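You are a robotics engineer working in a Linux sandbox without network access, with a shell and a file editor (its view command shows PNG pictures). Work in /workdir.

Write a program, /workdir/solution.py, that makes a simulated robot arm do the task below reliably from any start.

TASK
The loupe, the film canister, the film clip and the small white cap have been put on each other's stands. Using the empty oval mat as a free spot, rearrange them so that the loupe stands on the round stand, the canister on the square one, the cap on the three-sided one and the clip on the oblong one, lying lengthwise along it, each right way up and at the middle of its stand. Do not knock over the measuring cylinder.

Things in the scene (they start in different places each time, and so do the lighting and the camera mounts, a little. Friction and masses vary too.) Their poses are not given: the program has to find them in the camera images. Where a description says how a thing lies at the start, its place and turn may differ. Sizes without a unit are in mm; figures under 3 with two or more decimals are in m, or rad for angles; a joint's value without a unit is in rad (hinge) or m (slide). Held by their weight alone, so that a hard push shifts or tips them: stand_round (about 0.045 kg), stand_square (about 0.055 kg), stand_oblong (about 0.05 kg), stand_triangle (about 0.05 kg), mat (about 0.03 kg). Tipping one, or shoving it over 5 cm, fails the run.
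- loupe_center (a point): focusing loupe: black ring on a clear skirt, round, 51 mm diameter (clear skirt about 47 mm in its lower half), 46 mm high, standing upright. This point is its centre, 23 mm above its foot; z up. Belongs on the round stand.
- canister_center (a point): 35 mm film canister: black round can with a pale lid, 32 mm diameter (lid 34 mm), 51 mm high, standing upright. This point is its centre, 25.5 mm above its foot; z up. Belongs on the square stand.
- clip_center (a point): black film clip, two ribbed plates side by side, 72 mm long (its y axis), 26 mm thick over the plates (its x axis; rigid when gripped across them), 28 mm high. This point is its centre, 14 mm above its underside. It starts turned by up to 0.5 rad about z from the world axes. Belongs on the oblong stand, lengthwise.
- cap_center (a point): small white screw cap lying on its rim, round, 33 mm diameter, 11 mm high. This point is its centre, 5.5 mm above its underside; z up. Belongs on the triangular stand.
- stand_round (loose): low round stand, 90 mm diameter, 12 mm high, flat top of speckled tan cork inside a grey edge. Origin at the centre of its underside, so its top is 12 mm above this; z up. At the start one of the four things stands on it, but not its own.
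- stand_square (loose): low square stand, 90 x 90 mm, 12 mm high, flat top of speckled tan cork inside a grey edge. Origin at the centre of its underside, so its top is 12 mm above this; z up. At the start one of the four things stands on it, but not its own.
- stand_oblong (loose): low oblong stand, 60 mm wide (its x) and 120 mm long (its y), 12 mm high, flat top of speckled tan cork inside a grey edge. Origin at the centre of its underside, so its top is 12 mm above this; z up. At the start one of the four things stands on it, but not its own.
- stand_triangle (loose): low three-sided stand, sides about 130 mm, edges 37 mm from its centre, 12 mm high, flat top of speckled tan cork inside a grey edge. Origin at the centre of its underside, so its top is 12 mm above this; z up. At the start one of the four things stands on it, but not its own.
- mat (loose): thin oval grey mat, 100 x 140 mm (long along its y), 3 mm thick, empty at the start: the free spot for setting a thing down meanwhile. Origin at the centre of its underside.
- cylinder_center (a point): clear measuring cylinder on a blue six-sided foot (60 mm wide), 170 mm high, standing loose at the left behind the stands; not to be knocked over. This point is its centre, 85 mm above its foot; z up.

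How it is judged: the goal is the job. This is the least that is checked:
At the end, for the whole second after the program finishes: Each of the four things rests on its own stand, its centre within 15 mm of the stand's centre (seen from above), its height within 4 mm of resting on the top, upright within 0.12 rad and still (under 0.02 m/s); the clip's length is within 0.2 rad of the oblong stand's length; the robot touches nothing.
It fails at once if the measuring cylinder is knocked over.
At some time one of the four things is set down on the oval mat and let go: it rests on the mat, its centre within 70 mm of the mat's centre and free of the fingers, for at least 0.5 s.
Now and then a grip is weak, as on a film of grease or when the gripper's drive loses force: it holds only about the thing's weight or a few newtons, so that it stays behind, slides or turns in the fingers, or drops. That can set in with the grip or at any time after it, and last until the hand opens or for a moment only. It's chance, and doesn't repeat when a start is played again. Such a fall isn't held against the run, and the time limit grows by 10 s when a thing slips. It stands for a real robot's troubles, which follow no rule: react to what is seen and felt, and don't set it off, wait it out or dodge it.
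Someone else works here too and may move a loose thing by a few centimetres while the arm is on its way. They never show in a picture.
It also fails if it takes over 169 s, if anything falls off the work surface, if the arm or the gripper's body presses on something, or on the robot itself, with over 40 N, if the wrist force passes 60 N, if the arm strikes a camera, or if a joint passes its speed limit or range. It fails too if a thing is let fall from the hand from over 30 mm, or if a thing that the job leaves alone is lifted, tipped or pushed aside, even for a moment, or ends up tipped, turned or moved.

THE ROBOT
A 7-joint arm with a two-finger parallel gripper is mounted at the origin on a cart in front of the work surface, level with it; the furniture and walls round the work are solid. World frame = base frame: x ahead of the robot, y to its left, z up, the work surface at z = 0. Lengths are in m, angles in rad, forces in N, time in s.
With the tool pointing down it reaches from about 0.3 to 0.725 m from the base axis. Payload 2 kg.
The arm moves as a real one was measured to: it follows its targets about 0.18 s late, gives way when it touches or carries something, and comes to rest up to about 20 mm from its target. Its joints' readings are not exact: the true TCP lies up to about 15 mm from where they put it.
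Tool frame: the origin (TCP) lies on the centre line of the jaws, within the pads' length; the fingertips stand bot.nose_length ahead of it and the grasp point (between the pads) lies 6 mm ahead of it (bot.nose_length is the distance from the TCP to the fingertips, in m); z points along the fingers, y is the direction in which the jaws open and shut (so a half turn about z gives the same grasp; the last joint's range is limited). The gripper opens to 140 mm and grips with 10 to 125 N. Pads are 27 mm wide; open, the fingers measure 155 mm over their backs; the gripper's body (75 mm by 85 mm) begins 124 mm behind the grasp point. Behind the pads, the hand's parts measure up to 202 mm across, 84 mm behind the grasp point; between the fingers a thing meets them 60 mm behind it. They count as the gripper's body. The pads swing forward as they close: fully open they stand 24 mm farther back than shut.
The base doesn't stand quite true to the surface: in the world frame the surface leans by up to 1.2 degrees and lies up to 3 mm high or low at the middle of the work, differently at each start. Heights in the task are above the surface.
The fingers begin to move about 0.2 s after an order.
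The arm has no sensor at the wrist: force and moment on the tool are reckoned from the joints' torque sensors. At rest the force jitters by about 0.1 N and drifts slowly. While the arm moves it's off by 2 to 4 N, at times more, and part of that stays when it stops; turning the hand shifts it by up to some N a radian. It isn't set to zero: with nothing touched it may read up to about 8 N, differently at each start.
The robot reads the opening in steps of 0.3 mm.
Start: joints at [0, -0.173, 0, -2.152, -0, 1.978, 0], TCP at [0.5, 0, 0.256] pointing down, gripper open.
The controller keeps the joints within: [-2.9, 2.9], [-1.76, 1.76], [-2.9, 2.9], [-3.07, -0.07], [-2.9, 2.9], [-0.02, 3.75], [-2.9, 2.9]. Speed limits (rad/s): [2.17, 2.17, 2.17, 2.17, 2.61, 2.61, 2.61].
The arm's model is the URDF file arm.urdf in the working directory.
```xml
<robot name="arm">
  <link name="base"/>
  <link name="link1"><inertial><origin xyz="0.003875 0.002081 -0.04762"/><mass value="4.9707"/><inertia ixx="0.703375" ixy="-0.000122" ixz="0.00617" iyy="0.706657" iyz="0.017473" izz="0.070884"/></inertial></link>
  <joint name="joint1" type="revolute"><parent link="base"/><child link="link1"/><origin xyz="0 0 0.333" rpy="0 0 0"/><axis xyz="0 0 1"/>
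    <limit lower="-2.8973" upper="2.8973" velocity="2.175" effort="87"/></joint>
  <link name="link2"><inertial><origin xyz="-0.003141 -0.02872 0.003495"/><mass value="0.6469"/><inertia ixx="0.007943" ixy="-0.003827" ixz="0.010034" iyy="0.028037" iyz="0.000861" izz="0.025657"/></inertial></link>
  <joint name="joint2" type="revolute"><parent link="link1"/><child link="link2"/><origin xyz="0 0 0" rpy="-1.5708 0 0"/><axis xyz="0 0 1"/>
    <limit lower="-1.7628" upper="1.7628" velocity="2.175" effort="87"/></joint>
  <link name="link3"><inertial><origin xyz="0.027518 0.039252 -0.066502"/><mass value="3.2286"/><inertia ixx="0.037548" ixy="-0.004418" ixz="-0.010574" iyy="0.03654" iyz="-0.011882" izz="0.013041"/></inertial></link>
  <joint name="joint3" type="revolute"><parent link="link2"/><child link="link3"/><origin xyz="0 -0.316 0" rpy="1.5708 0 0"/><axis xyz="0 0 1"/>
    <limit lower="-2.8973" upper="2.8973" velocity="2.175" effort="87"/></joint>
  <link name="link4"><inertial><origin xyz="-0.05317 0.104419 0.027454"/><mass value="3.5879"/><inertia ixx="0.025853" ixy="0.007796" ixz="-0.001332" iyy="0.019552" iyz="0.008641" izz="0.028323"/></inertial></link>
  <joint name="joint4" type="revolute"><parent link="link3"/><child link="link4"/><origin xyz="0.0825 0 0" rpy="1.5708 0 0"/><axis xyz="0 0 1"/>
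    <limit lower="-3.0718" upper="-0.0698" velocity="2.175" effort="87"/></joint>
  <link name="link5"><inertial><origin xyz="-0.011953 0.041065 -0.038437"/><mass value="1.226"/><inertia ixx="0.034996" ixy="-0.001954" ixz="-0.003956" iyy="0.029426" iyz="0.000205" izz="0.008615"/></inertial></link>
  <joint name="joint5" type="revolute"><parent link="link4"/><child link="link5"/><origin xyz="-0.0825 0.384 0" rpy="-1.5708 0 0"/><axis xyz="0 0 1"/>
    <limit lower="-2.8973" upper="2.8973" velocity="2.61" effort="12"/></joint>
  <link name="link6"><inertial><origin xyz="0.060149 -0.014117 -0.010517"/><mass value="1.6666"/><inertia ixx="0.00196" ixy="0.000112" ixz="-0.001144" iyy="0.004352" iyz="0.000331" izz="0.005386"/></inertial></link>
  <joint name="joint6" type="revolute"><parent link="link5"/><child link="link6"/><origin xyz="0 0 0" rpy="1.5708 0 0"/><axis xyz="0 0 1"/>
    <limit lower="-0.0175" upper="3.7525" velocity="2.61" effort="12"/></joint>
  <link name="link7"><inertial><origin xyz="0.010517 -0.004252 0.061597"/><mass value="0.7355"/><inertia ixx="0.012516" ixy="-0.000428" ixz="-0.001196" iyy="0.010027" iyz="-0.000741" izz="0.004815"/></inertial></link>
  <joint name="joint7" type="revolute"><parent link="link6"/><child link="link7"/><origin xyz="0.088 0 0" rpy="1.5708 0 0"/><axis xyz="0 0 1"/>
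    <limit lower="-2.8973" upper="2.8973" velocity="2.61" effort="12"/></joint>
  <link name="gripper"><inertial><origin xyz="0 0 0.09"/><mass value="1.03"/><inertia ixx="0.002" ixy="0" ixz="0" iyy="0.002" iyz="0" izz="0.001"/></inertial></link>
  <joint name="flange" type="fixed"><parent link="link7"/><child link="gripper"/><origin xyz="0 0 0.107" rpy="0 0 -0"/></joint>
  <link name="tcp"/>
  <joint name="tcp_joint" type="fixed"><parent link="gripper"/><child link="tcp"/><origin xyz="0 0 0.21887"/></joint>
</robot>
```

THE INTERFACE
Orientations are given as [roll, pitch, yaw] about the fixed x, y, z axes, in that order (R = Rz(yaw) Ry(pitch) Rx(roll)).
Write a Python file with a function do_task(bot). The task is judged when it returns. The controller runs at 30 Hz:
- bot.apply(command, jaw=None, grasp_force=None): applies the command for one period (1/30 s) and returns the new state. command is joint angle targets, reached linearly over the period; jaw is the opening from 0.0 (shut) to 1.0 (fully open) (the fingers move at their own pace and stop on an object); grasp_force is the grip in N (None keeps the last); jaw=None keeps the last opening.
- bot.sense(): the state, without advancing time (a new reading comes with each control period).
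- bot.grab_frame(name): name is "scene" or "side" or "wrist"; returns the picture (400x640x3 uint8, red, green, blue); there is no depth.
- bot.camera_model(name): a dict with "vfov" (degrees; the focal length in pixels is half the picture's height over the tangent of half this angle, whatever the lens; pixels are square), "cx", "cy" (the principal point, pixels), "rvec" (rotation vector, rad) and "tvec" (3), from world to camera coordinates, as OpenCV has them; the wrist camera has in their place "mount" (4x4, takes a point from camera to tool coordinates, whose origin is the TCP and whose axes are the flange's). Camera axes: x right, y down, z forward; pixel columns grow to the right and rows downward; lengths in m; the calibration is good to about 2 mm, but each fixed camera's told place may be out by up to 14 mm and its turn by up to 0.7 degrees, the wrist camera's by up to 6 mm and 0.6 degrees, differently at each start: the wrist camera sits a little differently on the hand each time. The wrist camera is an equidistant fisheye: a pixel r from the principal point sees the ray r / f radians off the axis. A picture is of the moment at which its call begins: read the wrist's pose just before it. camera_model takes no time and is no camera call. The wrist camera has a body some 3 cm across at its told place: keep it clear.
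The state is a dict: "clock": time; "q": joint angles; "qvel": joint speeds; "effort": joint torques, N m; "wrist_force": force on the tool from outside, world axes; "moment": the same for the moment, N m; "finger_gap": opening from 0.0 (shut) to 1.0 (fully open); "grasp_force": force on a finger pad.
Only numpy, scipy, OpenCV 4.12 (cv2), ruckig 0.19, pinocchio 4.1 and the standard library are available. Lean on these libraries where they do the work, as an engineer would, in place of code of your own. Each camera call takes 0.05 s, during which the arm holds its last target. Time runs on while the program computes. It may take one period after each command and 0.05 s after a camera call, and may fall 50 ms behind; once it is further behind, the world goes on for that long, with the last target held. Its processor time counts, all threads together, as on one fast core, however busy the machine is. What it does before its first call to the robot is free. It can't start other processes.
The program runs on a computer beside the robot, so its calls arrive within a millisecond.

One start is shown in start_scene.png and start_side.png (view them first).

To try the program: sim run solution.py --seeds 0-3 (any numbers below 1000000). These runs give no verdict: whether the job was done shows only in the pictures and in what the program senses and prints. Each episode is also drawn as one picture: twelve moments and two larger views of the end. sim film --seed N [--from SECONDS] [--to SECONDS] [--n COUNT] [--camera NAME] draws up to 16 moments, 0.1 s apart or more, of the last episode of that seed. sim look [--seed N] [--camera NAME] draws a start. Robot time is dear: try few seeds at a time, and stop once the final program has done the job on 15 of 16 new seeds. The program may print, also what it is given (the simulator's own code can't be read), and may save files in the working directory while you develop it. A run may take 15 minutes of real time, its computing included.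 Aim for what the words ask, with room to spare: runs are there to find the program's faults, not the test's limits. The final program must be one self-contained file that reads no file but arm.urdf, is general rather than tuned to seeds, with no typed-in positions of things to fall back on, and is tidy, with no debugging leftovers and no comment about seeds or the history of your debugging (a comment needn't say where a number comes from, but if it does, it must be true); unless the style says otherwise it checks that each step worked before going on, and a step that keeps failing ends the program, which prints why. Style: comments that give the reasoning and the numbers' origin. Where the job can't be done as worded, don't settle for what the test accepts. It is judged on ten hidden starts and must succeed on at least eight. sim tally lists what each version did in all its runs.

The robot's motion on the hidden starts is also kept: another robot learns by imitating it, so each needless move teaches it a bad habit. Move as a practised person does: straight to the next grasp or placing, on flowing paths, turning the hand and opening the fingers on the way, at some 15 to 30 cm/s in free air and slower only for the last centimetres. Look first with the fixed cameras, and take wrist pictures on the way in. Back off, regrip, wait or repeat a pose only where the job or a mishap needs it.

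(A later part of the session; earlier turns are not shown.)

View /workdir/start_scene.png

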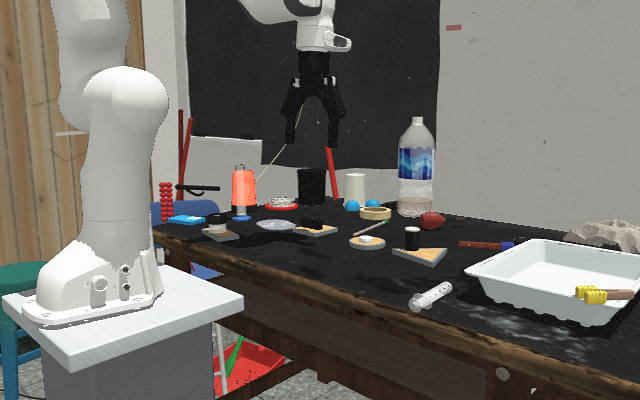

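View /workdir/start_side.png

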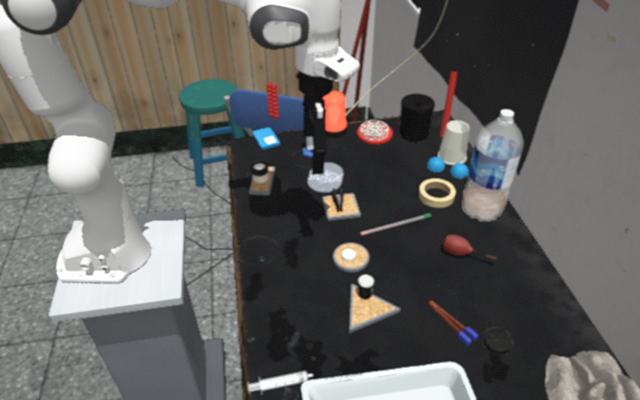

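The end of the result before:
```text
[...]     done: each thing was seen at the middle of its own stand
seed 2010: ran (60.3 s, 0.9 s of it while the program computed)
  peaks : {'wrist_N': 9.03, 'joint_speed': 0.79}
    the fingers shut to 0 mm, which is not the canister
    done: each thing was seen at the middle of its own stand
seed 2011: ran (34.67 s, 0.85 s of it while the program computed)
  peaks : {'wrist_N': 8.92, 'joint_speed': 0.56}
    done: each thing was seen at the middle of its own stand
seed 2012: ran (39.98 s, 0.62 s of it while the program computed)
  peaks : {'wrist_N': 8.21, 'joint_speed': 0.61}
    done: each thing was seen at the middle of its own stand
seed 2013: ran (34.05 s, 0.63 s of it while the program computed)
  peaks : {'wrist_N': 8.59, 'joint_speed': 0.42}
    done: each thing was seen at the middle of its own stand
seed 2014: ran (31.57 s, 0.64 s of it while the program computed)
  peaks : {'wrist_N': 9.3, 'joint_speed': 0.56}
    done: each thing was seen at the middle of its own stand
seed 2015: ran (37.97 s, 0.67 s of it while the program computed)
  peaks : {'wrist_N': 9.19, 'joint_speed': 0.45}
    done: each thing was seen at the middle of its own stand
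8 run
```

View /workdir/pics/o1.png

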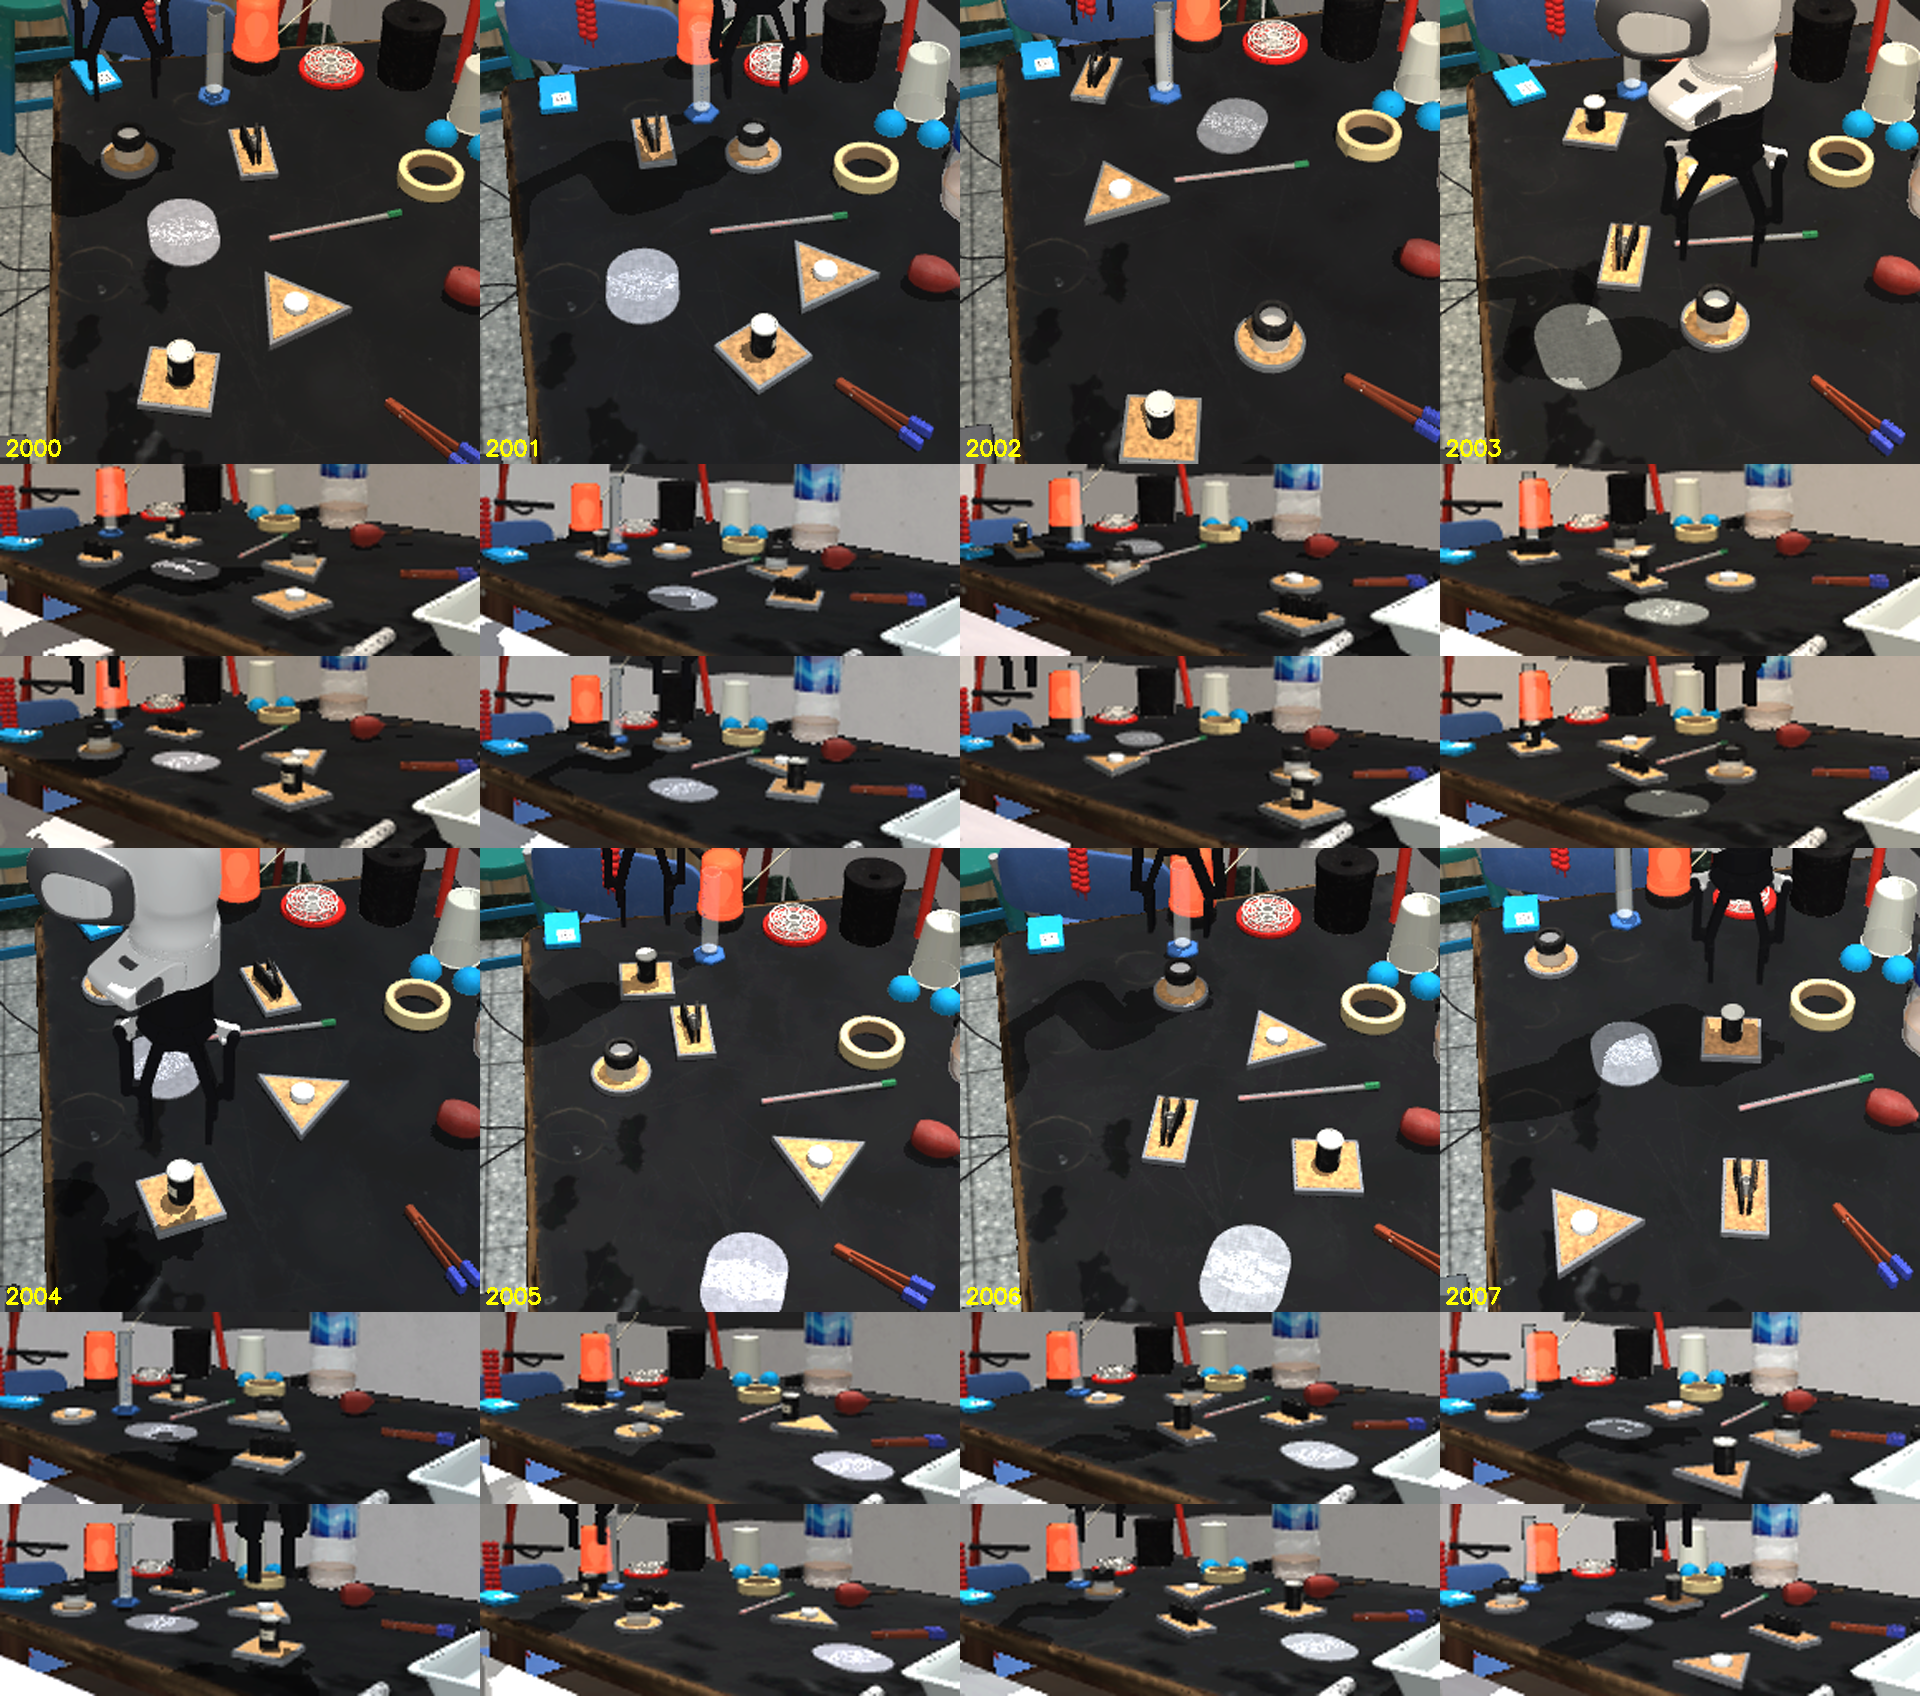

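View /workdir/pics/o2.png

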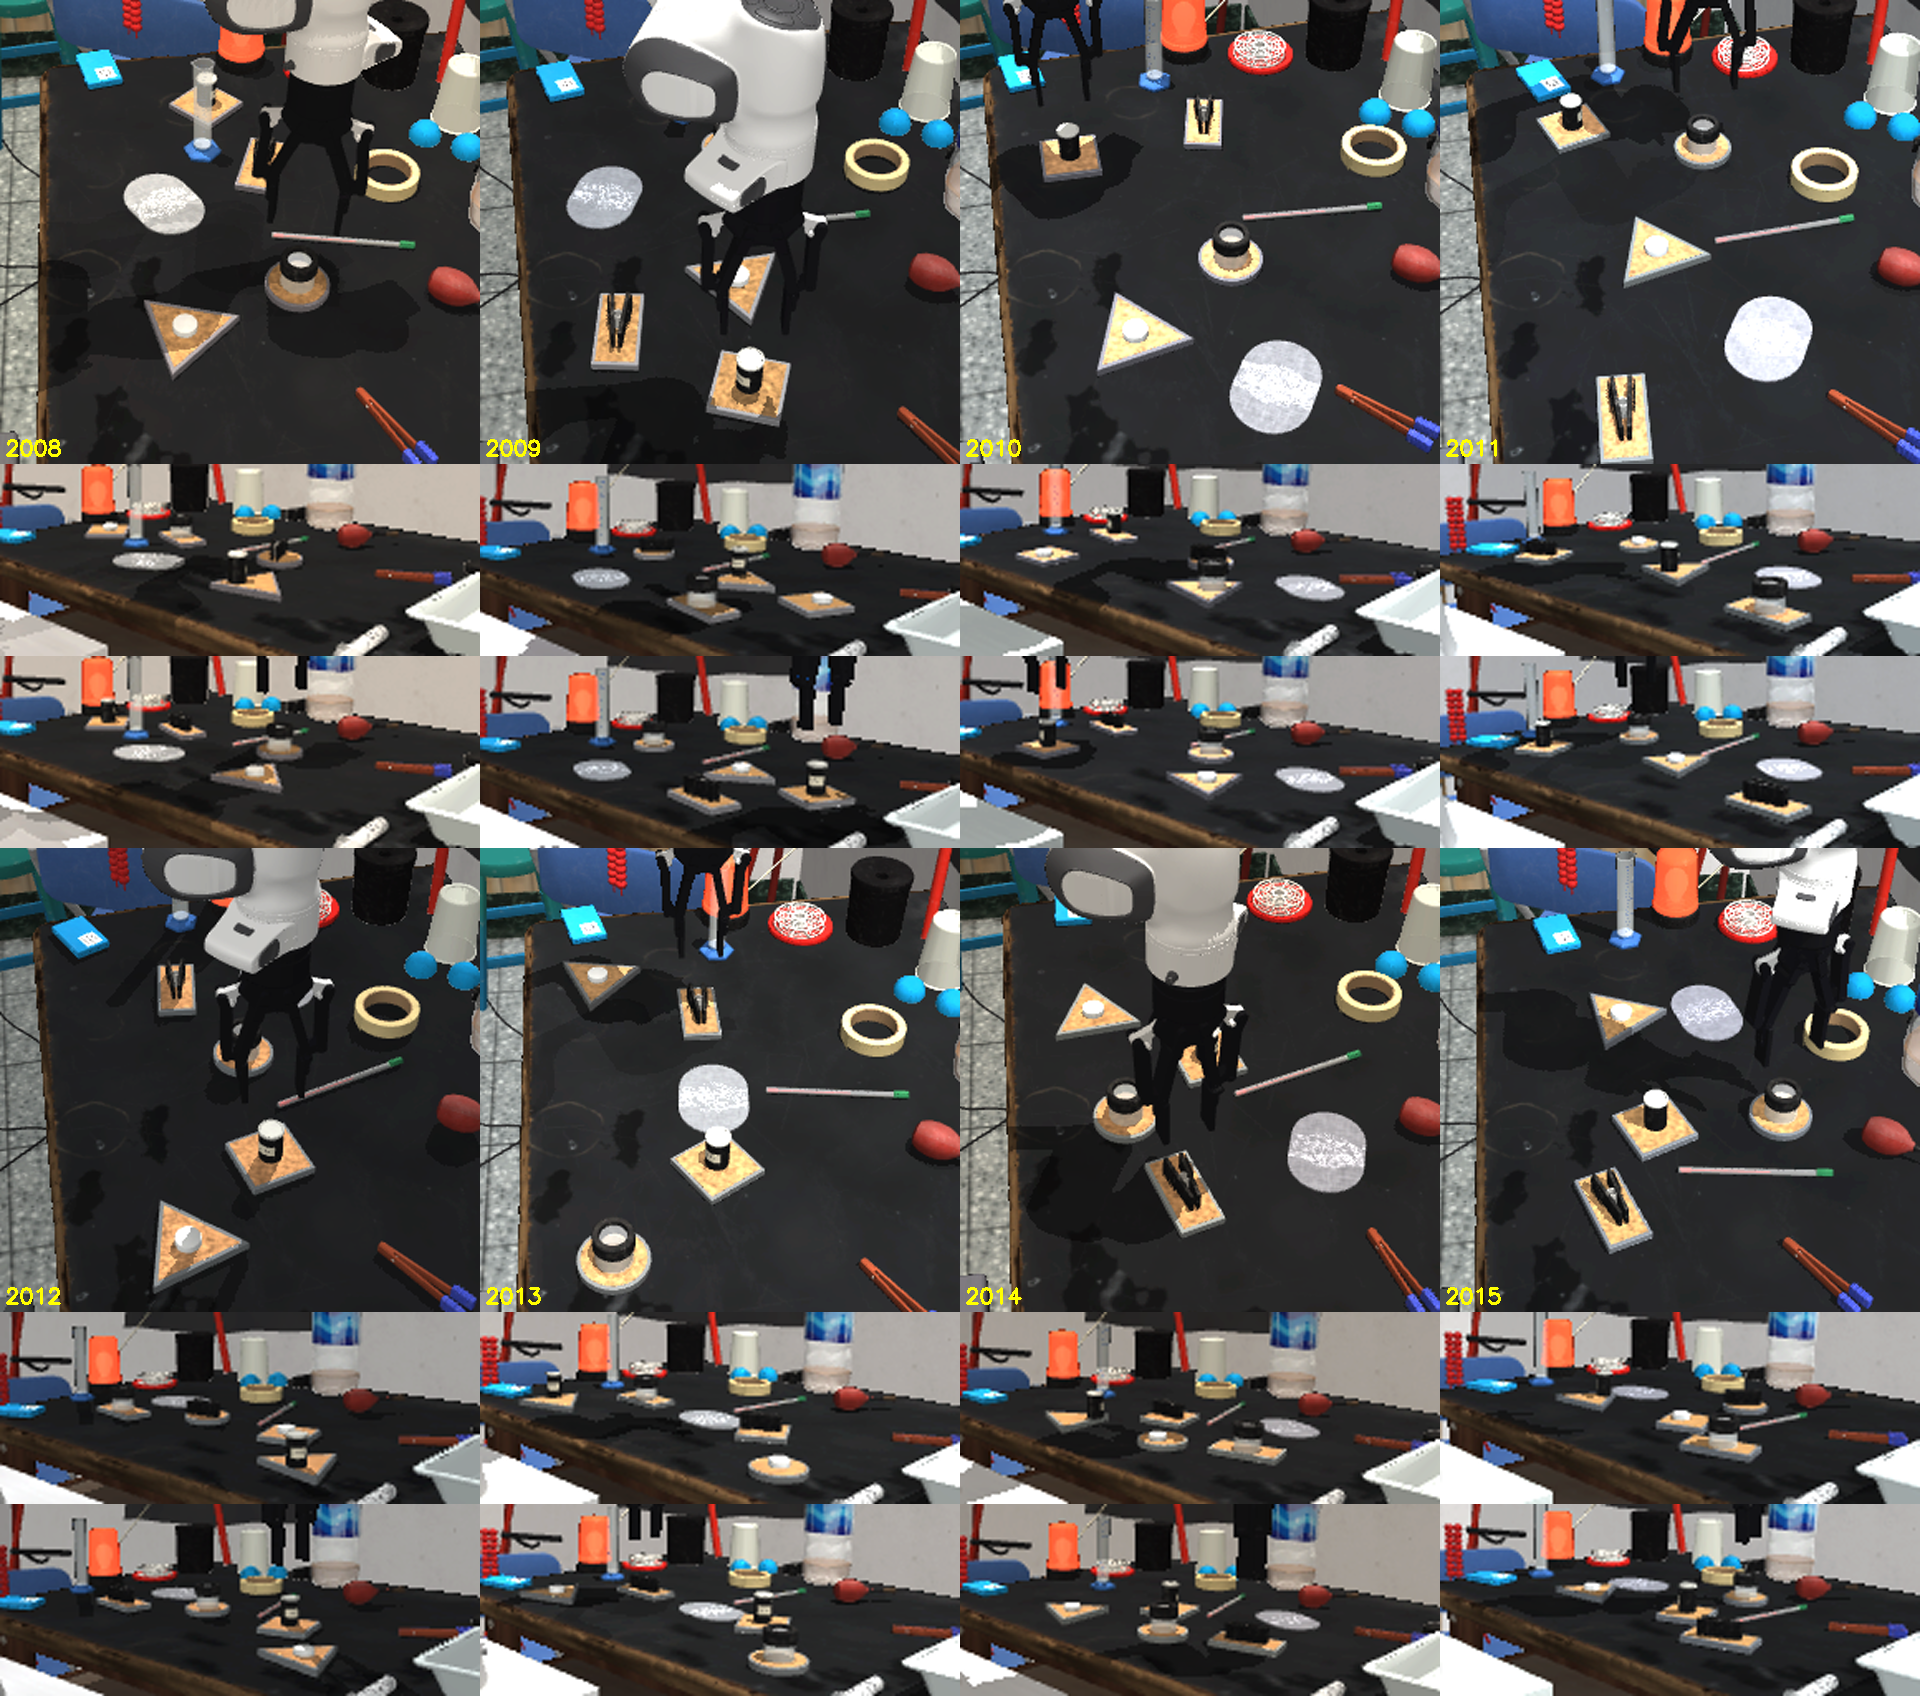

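```bash
cd /workdir && md5sum solution.py && sim tally | tail -25; grep -n -B2 -A14 "2010" fin.txt | head -60; sim film --seed 2010 --n 16
```

```text
31928c928f38e47af3685a76939f5615  solution.py
versions 1-5: 15 runs
version 6, dev.py: 4 runs, on seeds 1-4; peak wrist force 11 N, highest fall 0 mm, largest shift of a thing to be left alone 1 mm
version 7, dev.py: 10 runs, on seeds 5-14; peak wrist force 10 N, highest fall 0 mm, largest shift of a thing to be left alone 2 mm
version 8, dev.py: 4 runs, on seeds 9-12; peak wrist force 15 N, highest fall 0 mm, largest shift of a thing to be left alone 1 mm
version 9, probe.py: 76 runs, on seeds 100-135,200-239; peak wrist force 0 N, highest fall 0 mm, largest shift of a thing to be left alone 0 mm
version 10, dev.py: 3 runs, on seeds 20-22; peak wrist force 9 N, highest fall 44 mm, largest shift of a thing to be left alone 1 mm
version 11, dev.py: 4 runs, on seeds 20-23; peak wrist force 10 N, highest fall 49 mm, largest shift of a thing to be left alone 4 mm
version 12, dev.py: 4 runs, on seeds 20-23; peak wrist force 13 N, highest fall 47 mm, largest shift of a thing to be left alone 9 mm
version 13, dev.py: 7 runs, on seeds 9,30-35; peak wrist force 10 N, highest fall 0 mm, largest shift of a thing to be left alone 3 mm
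version 14, solution.py: 16 runs, on seeds 1000-1015; peak wrist force 16 N, highest fall 1 mm, largest shift of a thing to be left alone 5 mm
version 15, dev.py: 2 runs, on seeds 1012,1014; peak wrist force 10 N, highest fall 1 mm, largest shift of a thing to be left alone 5 mm
version 16, dev.py: 2 runs, on seeds 1012,1014; peak wrist force 10 N, highest fall 0 mm, largest shift of a thing to be left alone 1 mm
version 17, solution.py as it stands: 16 runs, on seeds 2000-2015; peak wrist force 12 N, highest fall 7 mm, largest shift of a thing to be left alone 4 mm
picture: /workdir/pics/part_0_2010.png
grep: fin.txt: No such file or directory
```

View /workdir/pics/part_0_2010.png

```bash
cd /workdir && ls; f=$(find /workdir /tmp -name 'fin*.txt' 2>/dev/null); echo $f; for x in $f; do grep -l "2010" $x && cat $x | cut -c1-400; done
```

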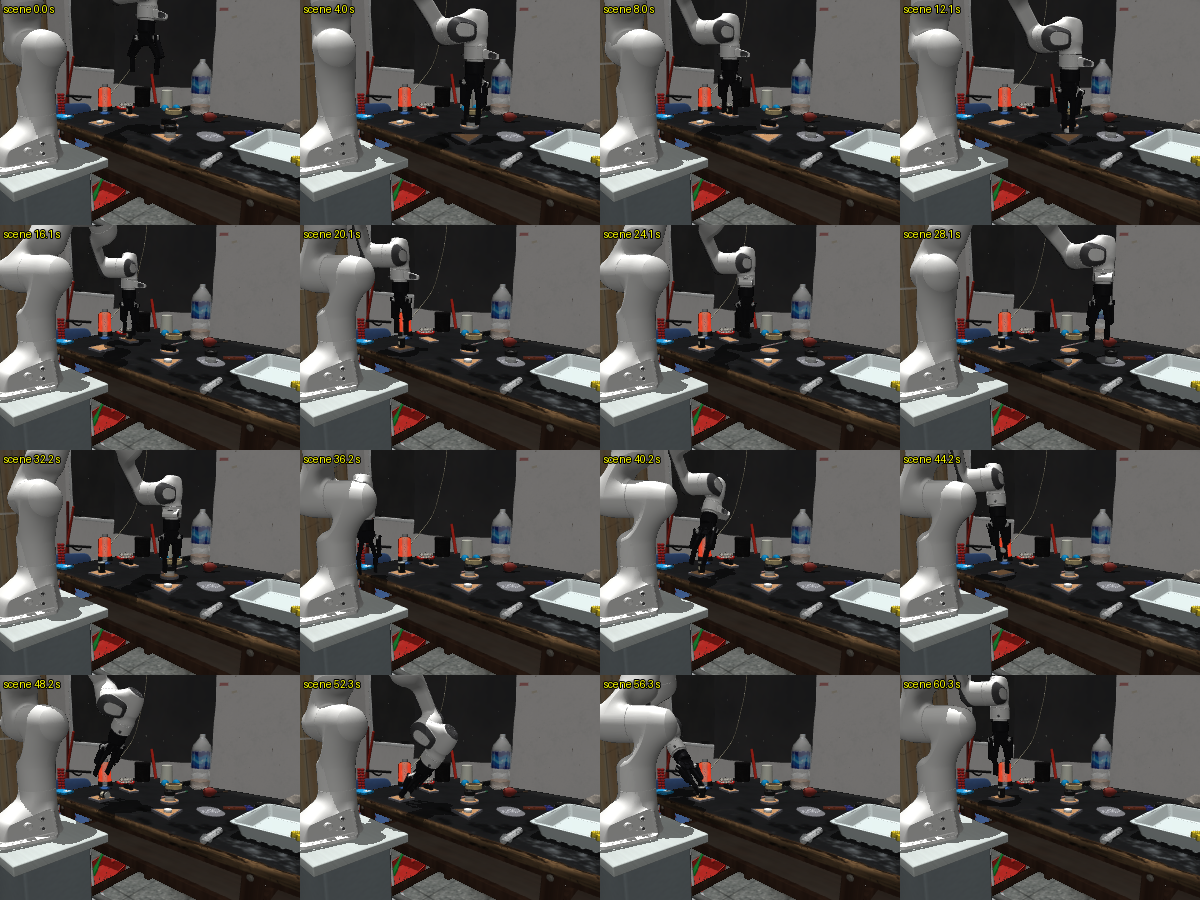

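```text
a.txt
an.py
arm.urdf
data
dev.py
drop.py
ed.py
ends.py
f2.py
fake.py
fin1.txt
fin2.txt
go.sh
harness.py
idf.py
last.txt
mp.py
mq.py
part_a.py
pics
probe.py
probe2.py
q.py
rk.py
solution.py
start_scene.png
start_side.png
t1.py
t2.py
t3.py
t4.py
touch.py
v0.py
v1.py
v2.py
v3.py
wk.py
/workdir/fin2.txt /workdir/fin1.txt
/workdir/fin2.txt
seed 2008: ran (44.28 s, 0.67 s of it while the program computed)
  peaks (forces smoothed over 0.04 s; joint_speed as a share of its limit): {'wrist_N': 8.78, 'joint_speed': 0.67}
  printed:
    done: each thing was seen at the middle of its own stand
seed 2009: ran (42.44 s, 0.62 s of it while the program computed)
  peaks (forces smoothed over 0.04 s; joint_speed as a share of its limit): {'wrist_N': 9.29, 'joint_speed': 0.53}
  printed:
    the loupe slipped from the fingers
    done: each thing was seen at the middle of its own stand
seed 2010: ran (60.3 s, 0.9 s of it while the program computed)
  peaks (forces smoothed over 0.04 s; joint_speed as a share of its limit): {'wrist_N': 9.03, 'joint_speed': 0.79}
  printed:
    the fingers shut to 0 mm, which is not the canister
    done: each thing was seen at the middle of its own stand
seed 2011: ran (34.67 s, 0.85 s of it while the program computed)
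  peaks (forces smoothed over 0.04 s; joint_speed as a share of its limit): {'wrist_N': 8.92, 'joint_speed': 0.56}
  printed:
    done: each thing was seen at the middle of its own stand
seed 2012: ran (39.98 s, 0.62 s of it while the program computed)
  peaks (forces smoothed over 0.04 s; joint_speed as a share of its limit): {'wrist_N': 8.21, 'joint_speed': 0.61}
  printed:
    done: each thing was seen at the middle of its own stand
seed 2013: ran (34.05 s, 0.63 s of it while the program computed)
  peaks (forces smoothed over 0.04 s; joint_speed as a share of its limit): {'wrist_N': 8.59, 'joint_speed': 0.42}
  printed:
    done: each thing was seen at the middle of its own stand
seed 2014: ran (31.57 s, 0.64 s of it while the program computed)
  peaks (forces smoothed over 0.04 s; joint_speed as a share of its limit): {'wrist_N': 9.3, 'joint_speed': 0.56}
  printed:
    done: each thing was seen at the middle of its own stand
seed 2015: ran (37.97 s, 0.67 s of it while the program computed)
  peaks (forces smoothed over 0.04 s; joint_speed as a share of its limit): {'wrist_N': 9.19, 'joint_speed': 0.45}
  printed:
    done: each thing was seen at the middle of its own stand
seed 2008 drawn, picture: /workdir/pics/film_163_2008.png
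seed 2009 drawn, picture: /workdir/pics/film_163_2009.png
seed 2010 drawn, picture: /workdir/pics/film_163_2010.png
seed 2011 drawn, picture: /workdir/pics/film_163_2011.png
seed 2012 drawn, picture: /workdir/pics/film_163_2012.png
seed 2013 drawn, picture: /workdir/pics/film_163_2013.png
seed 2014 drawn, picture: /workdir/pics/film_163_2014.png
seed 2015 drawn, picture: /workdir/pics/film_163_2015.png
8 run
```

```bash
cd /workdir && sim film --seed 2010 --from 33 --to 48 --n 16 --camera side; grep -n "^def \|^class \|    def " solution.py
```

```bash
cd /workdir && sed -n '1020,1520p' solution.py
```

```text
picture: /workdir/pics/part_1_2010.png
28:class Failure(Exception):
32:def rot(yaw, pitch=0.0, roll=0.0):
36:def wrap(angle, period=2 * np.pi):
40:def ramp(value, low, high):
44:def distance(a, b):
55:def ngon(radius, n=24):
60:def rect(half_x, half_y):
64:def prism(outline, *heights):
68:def stand_outlines(inset):
76:class Shape:
85:def make_shapes():
131:class Body:
139:    def shape(self):
143:    def height(self):
147:    def fallen(self):
151:    def top(self):
155:    def centre(self):
159:    def period(self):
162:    def parts(self):
167:    def corners(self):
170:    def depth_inside(self, point):
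181:def setback(gap):
187:def hand_parts(gap):
200:class View:
203:    def __init__(self, image, model, pose, q=None):
211:    def eye(self):
215:    def gain(self):
224:    def faces(self, point):
230:    def project(self, points, pose=None):
240:    def block(self, points, margin):
246:    def cast(self, points, z):
253:class Patch:
261:    def sample(self):
270:    def draw(self, parts, fine=1):
282:def colours(rgb, step):
300:def edge_field(rgb, step):
310:def peak_offset(values, i):
319:class Match:
327:    def credible(self):
334:def match(view, body, radius, turns=(0.0,), under=(), beside=(), step=0.0015):
381:def all_turns(body, spacing=0.2):
386:def near_turns(body, spacing, each_way):
390:def dot_line(corners, spacing):
398:def left_normals(here, ahead):
403:def fit_edges(level, usable, pixels, covariance, searches, contrast):
435:def calibrate_mount(image, model, mount, gap):
466:def in_work_area(point):
471:def blobs(views, colour, size, count):
490:def assign(names, spots, matches):
504:def clearest(matches):
521:def orientation(pose):
526:class Arm:
543:    def __init__(self, bot, model):
564:    def gap(self):
568:    def push(self):
573:    def base(calibration):
576:    def hand(self, q=None, calibration=None):
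583:    def solve(self, pose, q, rounds=2):
600:    def step(self, pose, after, dt=PERIOD, lead=0.0):
635:    def yield_to_contact(self):
655:class Scene:
661:    def __init__(self, bot, arm):
685:    def survey(self, side, wrist):
689:        def on_table(name, spot):
693:        def on_stand(name, stand):
724:    def support(self, name):
728:    def supports(self):
731:    def support_under(self, point):
737:    def surface(self, point):
741:    def neighbours(self, body, within=0.15):
745:    def camera(self, q, calibration):
749:    def block_hand(self, view, hand, margin):
753:    def wrist_view(self, image=None):
762:    def side_view(self):
775:    def shift_estimate(self, change):
783:    def track_support(self, view, name):
810:        def pixels(change):
826:    def touched(self, point):
833:    def locate(self, view, thing, radius, turns, step=0.0015):
843:    def track_thing(self, view, name):
862:    def track_cylinder(self, view):
868:    def block_clutter(self, view):
881:    def search(self, view, name, around, radius):
904:class Path:
908:    def __init__(self, start, goal, bow, peak):
919:    def at(self, share, goal):
925:    def samples(self, goal):
932:def clearance(poses, gap, points):
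945:def axis_points(body, count):
949:class Glide:
954:    def __init__(self, path, goal):
969:    def advance(self, goal, crossing, height, creep, dt):
985:    def behind(self, goal):
990:    def brake(self, goal, dt):
1013:class Grip:
1024:class Job:
1025:    def __init__(self, bot, model):
1038:    def overhang(self):
1041:    def run(self):
1057:    def is_home(self, name):
1063:    def in_the_way(self, name, target):
1068:    def next_step(self):
1087:        def detour(name):
1101:    def watch(self, target, name):
1129:    def follow(self, view, name):
1139:    def load(self, q=None):
1145:    def follow_load(self, view):
1166:    def tick(self, advance, watch=None):
1176:    def reachable(self, poses):
1189:    def berths(self, poses):
1194:    def too_near(self, poses):
1202:    def plan(self, aims):
1209:        def awkwardness(goal):
1238:    def floors(self, poses):
1248:    def travel(self, aims, watch, leave, gate, abort):
1306:    def stop(self, glide, goal):
1310:    def hover(self, name):
1326:    def work_jaws(self, opening, finished):
1335:    def let_go(self, width):
1342:    def reach(self, name):
1348:        def aim(yaw, pitch):
1369:        def missing():
1384:    def grasp(self, name):
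1389:        def shut():
1408:    def place(self, target):
1414:        def aim(yaw):
1430:        def lost():
1433:        def trouble():
1464:    def find(self, name):
1479:    def review(self):
1497:def both_ways(yaw, start):
1503:def do_task(bot):
```

```text
    overhang: float     # how far it reaches below the fingertips
    slid: float = 0.0   # how far it is seen to have slid down since


class Job:
    def __init__(self, bot, model):
        self.arm = Arm(bot, model)
        self.scene = Scene(bot, self.arm)
        self.grip = None
        self.misses = dict.fromkeys(HOME, 0)  # pictures in a row that lacked a thing
        self.tries = dict.fromkeys(HOME, 0)
        self.unseen = set()   # not seen since they were set down
        self.doubted = set()  # given a second look at the end
        self.parking = None   # the thing on its way to the mat
        self.last_placed = None
        self.lead = 0.0       # how far the last target ran ahead of its time

    @property
    def overhang(self):
        return self.grip.overhang if self.grip else 0.0

    def run(self):
        while True:
            while step := self.next_step():
                name, target = step
                self.tries[name] += 1
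                if self.tries[name] > MAX_TRIES:
                    raise Failure(f"the {name} is not on its stand after {MAX_TRIES} tries")
                if self.misses[name] >= LOST:
                    self.find(name)
                elif self.reach(name) and self.grasp(name):
                    self.place(target)
            self.hover(self.last_placed)
            self.review()
            if not self.next_step():
                return

    def is_home(self, name):
        thing, stand = self.scene.things[name], self.scene.support(HOME[name])
        askew = name == "clip" and abs(wrap(thing.yaw - stand.yaw, np.pi)) > ALIGNED
        return (distance(thing.foot, stand.foot) < CENTRED
                and not (askew or thing.fallen or self.misses[name] >= LOST))

    def in_the_way(self, name, target):
        """The other things on a support."""
        return [thing.name for thing in self.scene.things.values()
                if thing.name != name and self.scene.support_under(thing.foot) == target]

    def next_step(self):
        """The thing to move next and where to; None when all are home."""
        things, here = self.scene.things, self.arm.pose
        astray = [name for name in HOME if not self.is_home(name)]
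        if not astray:
            return None
        missing = [name for name in astray if self.misses[name] >= LOST]
        if missing:  # these come first, as they may be in another's way
            return missing[0], HOME[missing[0]]
        if self.parking:  # a thing bound for the mat goes there even after a slip
            return self.parking, "mat"
        ready = [name for name in astray if not self.in_the_way(name, HOME[name])]
        if ready:
            name = min(ready, key=lambda name: distance(things[name].foot, here))
            return name, HOME[name]
        # Park the one that makes the least detour, but not the cap: white on the pale mat,
        # and so low, it is the hardest to take up again.
        mat = self.scene.support("mat").foot

        def detour(name):
            foot, home = things[name].foot, self.scene.support(HOME[name]).foot
            return name == "cap", (distance(here, foot) + distance(foot, mat)
                                   + distance(mat, home) - distance(foot, home))

        blocking = {other for name in astray for other in self.in_the_way(name, HOME[name])}
        name = min(blocking, key=detour)
        if self.in_the_way(name, "mat"):
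            raise Failure("neither a wanted stand nor the mat is free")
        self.parking = name
        return name, "mat"

    # ---- looking while moving

    def watch(self, target, name):
        """Take a wrist picture every 0.25 s and work through it a piece per control
        period: first the support and the thing ahead, then the thing last set down while it
        is near, then the rest in turn."""
        scene = self.scene
        for other in cycle(SUPPORTS):
            yield True  # a picture comes next
            view = scene.wrist_view()
            if self.grip:
                self.follow_load(view)
            ahead = target or scene.support_under(scene.things[name].foot)
            # A thing is judged against its support, whose place must therefore be right.
            placed = not ahead or scene.track_support(view, ahead)
            if name and (placed or distance(scene.things[name].foot, self.arm.pose) < 0.03):
                self.follow(view, name)
            yield
            behind = scene.things.get(self.last_placed)
            if behind and distance(behind.foot, self.arm.pose) < 0.08:
                other = scene.support_under(behind.foot) or other
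            fresh = other != ahead and scene.track_support(view, other)
            yield
            for thing in list(scene.things.values()):
                if fresh and scene.support_under(thing.foot) == other:
                    self.follow(view, thing.name)
            yield
            scene.track_cylinder(view)
            yield from [False] * 3

    def follow(self, view, name):
        if self.misses[name] >= LOST:  # it may have tipped over, which only a search tells
            return
        seen = self.scene.track_thing(view, name)
        if seen:
            self.misses[name] = 0
            self.unseen.discard(name)
        elif seen is not None and distance(self.scene.things[name].foot, self.arm.pose) < 0.1:
            self.misses[name] += 1

    def load(self, q=None):
        """The thing in the hand, drawn upright."""
        grip, hand = self.grip, self.arm.hand(q)
        return Body(grip.name, hand.act(grip.offset) - [0, 0, SHAPES[grip.name].height / 2],
                    np.arctan2(*hand.rotation[1::-1, 0]) + grip.twist)

    def follow_load(self, view):
        """See how the load sits. The tapered clip may turn and creep lengthwise between the
        pads; a round thing that seems shifted towards the camera has slid down. Black shows
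        only against a support, so other pictures are passed over."""
        grip, load, scene = self.grip, self.load(view.q), self.scene
        backdrop = view.cast(load.centre[None], 0.01)[0]
        under = [support for support in scene.supports() if support.depth_inside(backdrop) > 0.01]
        if under and abs(grip.pitch) < 0.1:
            found = match(view, load, 0.015, near_turns(load, 0.07, 2), under)
            if found.quality > SURE and found.at_stake > TELLING:
                axes = self.arm.hand(view.q).rotation
                shift, ray = (found.body.foot - load.foot) @ axes, (load.centre - view.eye) @ axes
                if load.name == "clip":  # by halves, to average over pictures
                    grip.offset[0] += shift[0] / 2
                    grip.twist += (found.body.yaw - load.yaw) / 2
                else:  # the first 4 mm are put down to noise
                    grip.slid = max(0.0, -shift[0] * ray[2] / ray[0] - 0.004)
        view.block(load.corners(), 3)

    # ---- moving

    def tick(self, advance, watch=None):
        """One control period of a move, `advance(dt)` giving the pose. The target stands still
        during a picture, so half of that time is made up before it and half after."""
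        picture = watch is not None and next(watch)
        lead = PICTURE_TIME / 2 if picture else 0.0
        dt, self.lead = PERIOD + self.lead + lead, lead
        self.arm.step(*advance(dt), dt, lead)
        if picture:
            next(watch)

    def reachable(self, poses):
        """Whether the joints can pass through these poses, well inside their ranges."""
        arm, q, goal = self.arm, self.arm.wanted, poses[-1]
        # A leaning hand swings the wrist, 0.35 m behind it, towards the base or the clutter.
        if abs(goal[4]) > 0.1 and not in_work_area(goal[:3] - 0.35 * orientation(goal)[:, 2]):
            return False
        for pose in poses:
            q, error = arm.solve(pose, q, 4)
            room = np.minimum(q - arm.model.lowerPositionLimit, arm.model.upperPositionLimit - q)
            if error > 0.003 or room.min() < 0.2:
                return False
        return True

    def berths(self, poses):
        """The room between the hand and the cylinder's axis in each of these poses."""
        gap = self.grip.gap + JAW_ROOM if self.grip else self.arm.opening
        return clearance(poses, gap, axis_points(self.scene.cylinder, 10))

    def too_near(self, poses):
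        """Which poses of a path pass nearer to the cylinder than wished, and than its nearer
        end must be."""
        berths = self.berths(poses)
        from_ends = np.linalg.norm(poses[:, None, :2] - poses[[0, -1], :2], axis=2)
        needed = (berths[[0, -1]] - 0.004 + 0.1 * from_ends).min(1)
        return berths < np.minimum(needed, BERTH)

    def plan(self, aims):
        """Of several ways to hold the hand at the goal, take the one with the least turn and
        detour that keeps clear of the neighbours and goes round the cylinder, or else over it."""
        start, scene = self.arm.pose, self.scene
        gap = self.grip.gap if self.grip else self.arm.opening
        middle = np.mean([support.foot[:2] for support in scene.supports()], 0)

        def awkwardness(goal):
            """In m of detour that it would be worth to avoid it."""
            berth = self.berths([goal])[0]
            crowding = sum(max(0, 0.008 - clearance([goal], gap, thing.corners())[0])
                           for thing in scene.things.values()
                           if 0.025 < distance(thing.foot, goal) < 0.2)
            return (0.05 * abs(goal[3] - start[3]) + 10 * max(0, BERTH - berth) + 20 * crowding
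                    if berth > LEAST_BERTH else np.inf)

        best, least = None, np.inf
        for base, aim in sorted(((awkwardness(aim()), aim) for aim in aims), key=lambda a: a[0]):
            goal = aim()
            # Detours go towards the middle of the work: round it stands tall clutter.
            dx, dy = (goal - start)[:2] / (distance(goal, start) + 1e-9)
            across = np.array([dy, -dx, 0, 0, 0])
            across *= np.sign(across[:2] @ (middle - (start + goal)[:2] / 2))
            for bow, peak in DETOURS:
                if base + bow >= least:
                    break
                path = Path(start, goal, bow * across, peak)
                poses = path.samples(goal)
                cost = base + bow + SHAPES["cylinder"].height * self.too_near(poses).any()
                inside = bow == 0 or in_work_area(path.at(peak, goal))
                if cost < least and inside and self.reachable(poses[::4]):
                    best, least = (aim, path), cost
        if best is None:
            raise Failure("the next place is out of reach or too near the cylinder")
        return best

    def floors(self, poses):
        """The least height of the hand in each of these poses. Within 85 mm of a thing, the
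        fingers or their load may pass over it."""
        scene = self.scene
        tops = np.array([max((thing.top for thing in scene.things.values()
                              if distance(thing.foot, pose) < 0.085), default=0.0)
                         for pose in poses])
        tops[self.too_near(poses)] = scene.cylinder.top + 2 * HEADROOM
        return np.maximum(tops, SHAPES["round"].height) + self.overhang + HEADROOM

    def travel(self, aims, watch, leave, gate, abort):
        """One flowing move: up past the height `leave`, across, and down to the pose that the
        chosen aim gives as pictures come in. The hand passes the height `gate` only when it is
        over the goal. A loaded hand goes on down until it feels the support. Returns how far
        above the goal it stopped, or None if `abort` said so."""
        arm = self.arm
        aim, path = self.plan(aims)
        goal = aim()
        glide = Glide(path, goal)
        poses, cylinder = path.samples(goal), self.scene.cylinder
        floors = self.floors(poses)
        # The hand climbs at over half its speed across, so far obstacles need not delay it.
        run_up = np.maximum(SHARES * glide.length - 0.03, 0)
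        leave = max(leave, (floors - HEADROOM - run_up / 2).max())
        cruise = max(floors.max(), max(leave, gate, LITTER + self.overhang) + HEADROOM)
        crossing = descending = False
        waited, deadline = 0, arm.state["clock"] + 15
        while not abort():
            ahead = SHARES >= glide.share - 0.05
            if (distance(self.scene.cylinder.foot, cylinder.foot) > 0.015
                    and (ahead & (floors < cylinder.top) & (self.berths(poses) < 0.03)).any()):
                print("the cylinder has been moved into the way")
                self.stop(glide, goal)
                return self.travel(aims, watch, leave, gate, abort)
            pose, wanted = arm.pose, aim()
            height = pose[2] - wanted[2]
            slow, beyond = (CREEP + self.grip.slid, 0.01) if self.grip else (CREEP, 0.0)
            floor = max(gate, floors[ahead].max() - 0.005)
            moved = descending and distance(wanted, goal) > 0.012 and pose[2] < floor - 0.005
            if not moved:  # a moved goal is not followed at the height of the things
                goal = wanted
            crossing |= pose[2] + 0.15 * glide.climb >= leave  # the first 0.15 s cover 1.4 mm
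            # Start down so as to reach the gate just as the crossing ends: the descent runs
            # at 0.2 m/s and loses some 0.25 s in getting under way.
            to_gate = (pose[2] - gate) / 0.2 + 0.25 * min(1, 1 + glide.climb / 0.2)
            descending |= glide.time_left < 0.15 + to_gate
            landing = (descending and not moved and (floor < gate + 0.003 or glide.time_left < 0.3)
                       and glide.behind(wanted) < 0.008 + 0.5 * max(0, pose[2] - floor))
            target = goal[2] + slow if landing else floor if descending else cruise
            creeping = landing and height < slow + 0.008
            feeling = landing and height < slow  # no pictures then: they would delay the stop
            self.tick(partial(glide.advance, goal, crossing, target, creeping * (slow + beyond)),
                      None if feeling else watch)

            left = arm.hand().translation[2] - goal[2]
            if descending and glide.climb < 1e-3 and pose[2] < floor + 0.01:
                if arm.push > (2.5 if left < 0.006 else 5):
                    arm.yield_to_contact()
                    return left
                # The arm gets half a second at most to catch up with the end of the move.
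                waited += feeling and height + beyond < 0.001
                if waited > 15 or waited and left + beyond < 0.002:
                    return left
            if arm.state["clock"] > deadline:
                raise Failure("a move does not come to an end")
        self.stop(glide, goal)
        return None

    def stop(self, glide, goal):
        while abs(glide.climb) > 0.01 or glide.speed > 0.01:
            self.tick(partial(glide.brake, goal))

    def hover(self, name):
        """Go up and over a thing, with the hand pointing down, and keep an eye on it."""
        arm, place = self.arm, self.scene.things[name].foot
        place = place if distance(place, arm.pose) > 0.03 else arm.pose
        aim, path = self.plan([partial(np.array, [*place[:2], HOVER_HEIGHT, arm.pose[3] + turn, 0])
                               for turn in np.arange(-4, 5) * np.pi / 8])
        goal = aim()
        glide, watch = Glide(path, goal), self.watch(None, name)
        floors = self.floors(path.samples(goal))
        crossing = False
        while np.linalg.norm(arm.pose - goal) > 1e-4:
            # Until then it only rises: a lost thing may stand anywhere, up to 63 mm high.
            crossing |= arm.pose[2] > max(0.075, floors.max() - HEADROOM)
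            height = max(goal[2], floors[SHARES >= glide.share - 0.02].max())
            self.tick(partial(glide.advance, goal, crossing, height, 0.0), watch)

    def work_jaws(self, opening, finished):
        """Order an opening and stay until `finished`, for 1.5 s at most."""
        self.arm.opening = opening
        for _ in range(45):
            self.tick(lambda dt: [self.arm.pose] * 2)
            if finished():
                return True
        return False

    def let_go(self, width):
        self.grip = None
        if not self.work_jaws(width + JAW_ROOM, lambda: self.arm.gap > width + 0.008):
            raise Failure("the gripper does not open")

    # ---- the steps

    def reach(self, name):
        """Bring the open fingers round a thing; False if it has to be looked for instead."""
        arm, scene = self.arm, self.scene
        first, start_yaw = scene.things[name], arm.pose[3]
        width = first.shape.width

        def aim(yaw, pitch):
            thing = scene.things[name]
            yaw += wrap(thing.yaw - first.yaw, np.pi)
            # Leaning 45 degrees, the pads' corners are 10 mm below the middle of their tips.
            height = max(0.0125, thing.height / 2 - 0.008) if thing.fallen else GRIP_HEIGHT[name]
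            past_centre = rot(yaw)[:, 0] * np.tan(pitch) * (height - thing.height / 2)
            return np.r_[thing.foot + past_centre + [0, 0, height], yaw, pitch]

        if first.lying:  # lean towards its top now, and a quarter turn back to stand it up
            ways = [(first.yaw, np.pi / 4), (first.yaw + np.pi, -np.pi / 4),
                    (first.yaw + np.pi, -np.pi / 7)]
        elif name == "clip":
            ways = [(first.yaw + np.pi / 2, 0), (first.yaw - np.pi / 2, 0)]
        else:  # a thing on its head is first laid on its side
            ways = [(start_yaw + k * np.pi / 8, first.fallen * np.pi / 4) for k in range(16)]
        aims = [partial(aim, yaw, pitch)
                for way, pitch in ways for yaw in both_ways(way, start_yaw)]
        leave = max((thing.top for thing in scene.things.values()
                     if distance(thing.foot, arm.pose) < 0.06), default=0.0)
        arm.opening = max(width + JAW_ROOM, arm.opening)

        def missing():
            if arm.pose[2] > leave:  # the jaws may narrow once they are clear of the last thing
                arm.opening = width + JAW_ROOM
            return self.misses[name] >= LOST

        short = self.travel(aims, self.watch(None, name), leave, first.top + 0.01, missing)
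        if short is None:
            print(f"the {name} is not where it was")
            return False
        if short > 0.005:
            print(f"the fingers met something above the {name}")
            self.misses[name] = LOST
            return False
        return True

    def grasp(self, name):
        """Shut the fingers, and check by their opening that they hold the thing."""
        arm, scene = self.arm, self.scene
        width, gaps = SHAPES[name].width, deque(maxlen=3)

        def shut():
            gaps.append(arm.gap)
            return len(gaps) == 3 and np.ptp(gaps) < 0.0005 and arm.gap < width + JAW_ROOM - 0.004

        self.work_jaws(0.0, shut)
        thing, hand = scene.things[name], arm.hand()
        scene.touched(thing.foot)
        if abs(arm.gap - GRIP_READING[name]) > 0.0045:
            print(f"the fingers shut to {arm.gap * 1000:.0f} mm, which is not the {name}")
            self.let_go(max(width, arm.gap))
            self.misses[name] = LOST
            return False
        offset = hand.actInv(thing.centre) * [1, 0, 1]  # the jaws centre it
        upright = arm.pose[4] - thing.fallen * np.copysign(np.pi / 2, arm.pose[4])
        overhang = 0.03 if thing.fallen else GRIP_HEIGHT[name]
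        self.grip = Grip(name, offset, wrap(thing.yaw - arm.pose[3]), arm.gap, upright, overhang)
        del scene.things[name]
        return True

    def place(self, target):
        """Carry the gripped thing to the middle of a support and set it down."""
        arm, scene, grip = self.arm, self.scene, self.grip
        name, start_yaw, first = grip.name, arm.pose[3], scene.support(target)
        lengthwise = name == "clip" and target == HOME[name]

        def aim(yaw):
            support = scene.support(target)
            pose = np.r_[support.foot, yaw, grip.pitch]
            pose[3] += lengthwise * wrap(support.yaw - grip.twist - yaw, np.pi)
            pose[2] = support.top + SHAPES[name].height / 2
            pose[:3] -= orientation(pose) @ grip.offset
            return pose

        if lengthwise:
            ways = [first.yaw - grip.twist, first.yaw - grip.twist + np.pi]
        else:
            ways = [start_yaw + k * np.pi / 8 for k in range(16)]
        aims = [partial(aim, yaw) for way in ways for yaw in both_ways(way, start_yaw)]
        source, self.last_placed = arm.pose, name
        last_held = self.load()

        def lost():
            return arm.gap < grip.gap - 0.008

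        def trouble():
            """Lost; or held so weakly, and still so near, that it had better go back."""
            nonlocal last_held
            force = arm.state["grasp_force"]
            if force > 0.1:
                last_held = self.load()
            near = distance(arm.pose, source) < min(0.03, distance(arm.pose, first.foot))
            return lost() or near and force < WEAK_GRIP

        # Straight up at first: a thing that stays behind is then not dragged off its stand.
        leave = max(last_held.top - 0.005, source[2] + 0.012)
        arrived = self.travel(aims, self.watch(target, None), leave, aims[0]()[2] + 0.012,
                              trouble) is not None
        if arrived:
            self.parking = None
        elif not lost():
            print(f"the grip on the {name} is weak; setting it back to grip anew")
            self.travel([lambda: source], repeat(False), 0.0, source[2] + 0.012, lost)
        if not lost():
            last_held = self.load()
        last_held.foot[2] = scene.surface(last_held.foot)
        scene.things[name] = last_held
        scene.touched(last_held.foot)
        self.unseen.add(name)
        if lost():
            print(f"the {name} slipped from the fingers")
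            self.grip, arm.opening, self.misses[name] = None, grip.gap + JAW_ROOM, LOST
        else:
            self.misses[name] = LOST if abs(grip.pitch) > 0.1 else 0  # see how it came to rest
            self.let_go(grip.gap)

    def find(self, name):
        """Look for a lost thing from above. Failing that, the side camera tells where to look
        next."""
        scene = self.scene
        self.hover(name)
        self.last_placed, around = name, scene.things[name].foot
        found = scene.search(scene.wrist_view(), name, around, 0.13)
        self.misses[name] = 0 if found.credible else LOST
        if not found.credible:
            found = scene.search(scene.side_view(), name, around, 0.3)
        if not found.credible:
            raise Failure(f"the {name} is nowhere to be seen")
        scene.things[name] = found.body
        self.unseen.discard(name)

    def review(self):
        """Check the result with the side camera. It is the coarser one, so a thing that looks
        wrong is not moved on its word, but gets one more look from the wrist."""
        scene, view = self.scene, self.scene.side_view()
        for name in set(HOME) - self.doubted:
            thing, known = scene.things[name], scene.support(HOME[name])
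            stand = match(view, known, 0.05, near_turns(known, 0.1, 2), step=0.002)
            thing = replace(thing, foot=thing.foot + stand.body.foot - known.foot)
            found = match(view, thing, 0.04, near_turns(thing, 0.1, 3), [stand.body], step=0.002)
            wrong = (found.quality < 0.15 or distance(found.body.foot, stand.body.foot) > 0.012
                     or name == "clip" and abs(wrap(found.body.yaw - stand.body.yaw, np.pi)) > 0.2)
            in_view = min(stand.seen, found.seen) > 0.8
            if (in_view and wrong) or (not in_view and name in self.unseen):
                print(f"the {name} needs another look")
                self.doubted.add(name)
                self.misses[name] = LOST


def both_ways(yaw, start):
    """A yaw as reached from `start` by turning either way."""
    turn = (yaw - start) % (2 * np.pi)
    return start + turn, start + turn - 2 * np.pi


def do_task(bot):
    model = pin.buildModelFromUrdf("arm.urdf")
    try:
        Job(bot, model).run()
        print("done: each thing was seen at the middle of its own stand")
    except Failure as reason:
        print(f"gave up: {reason}")
```

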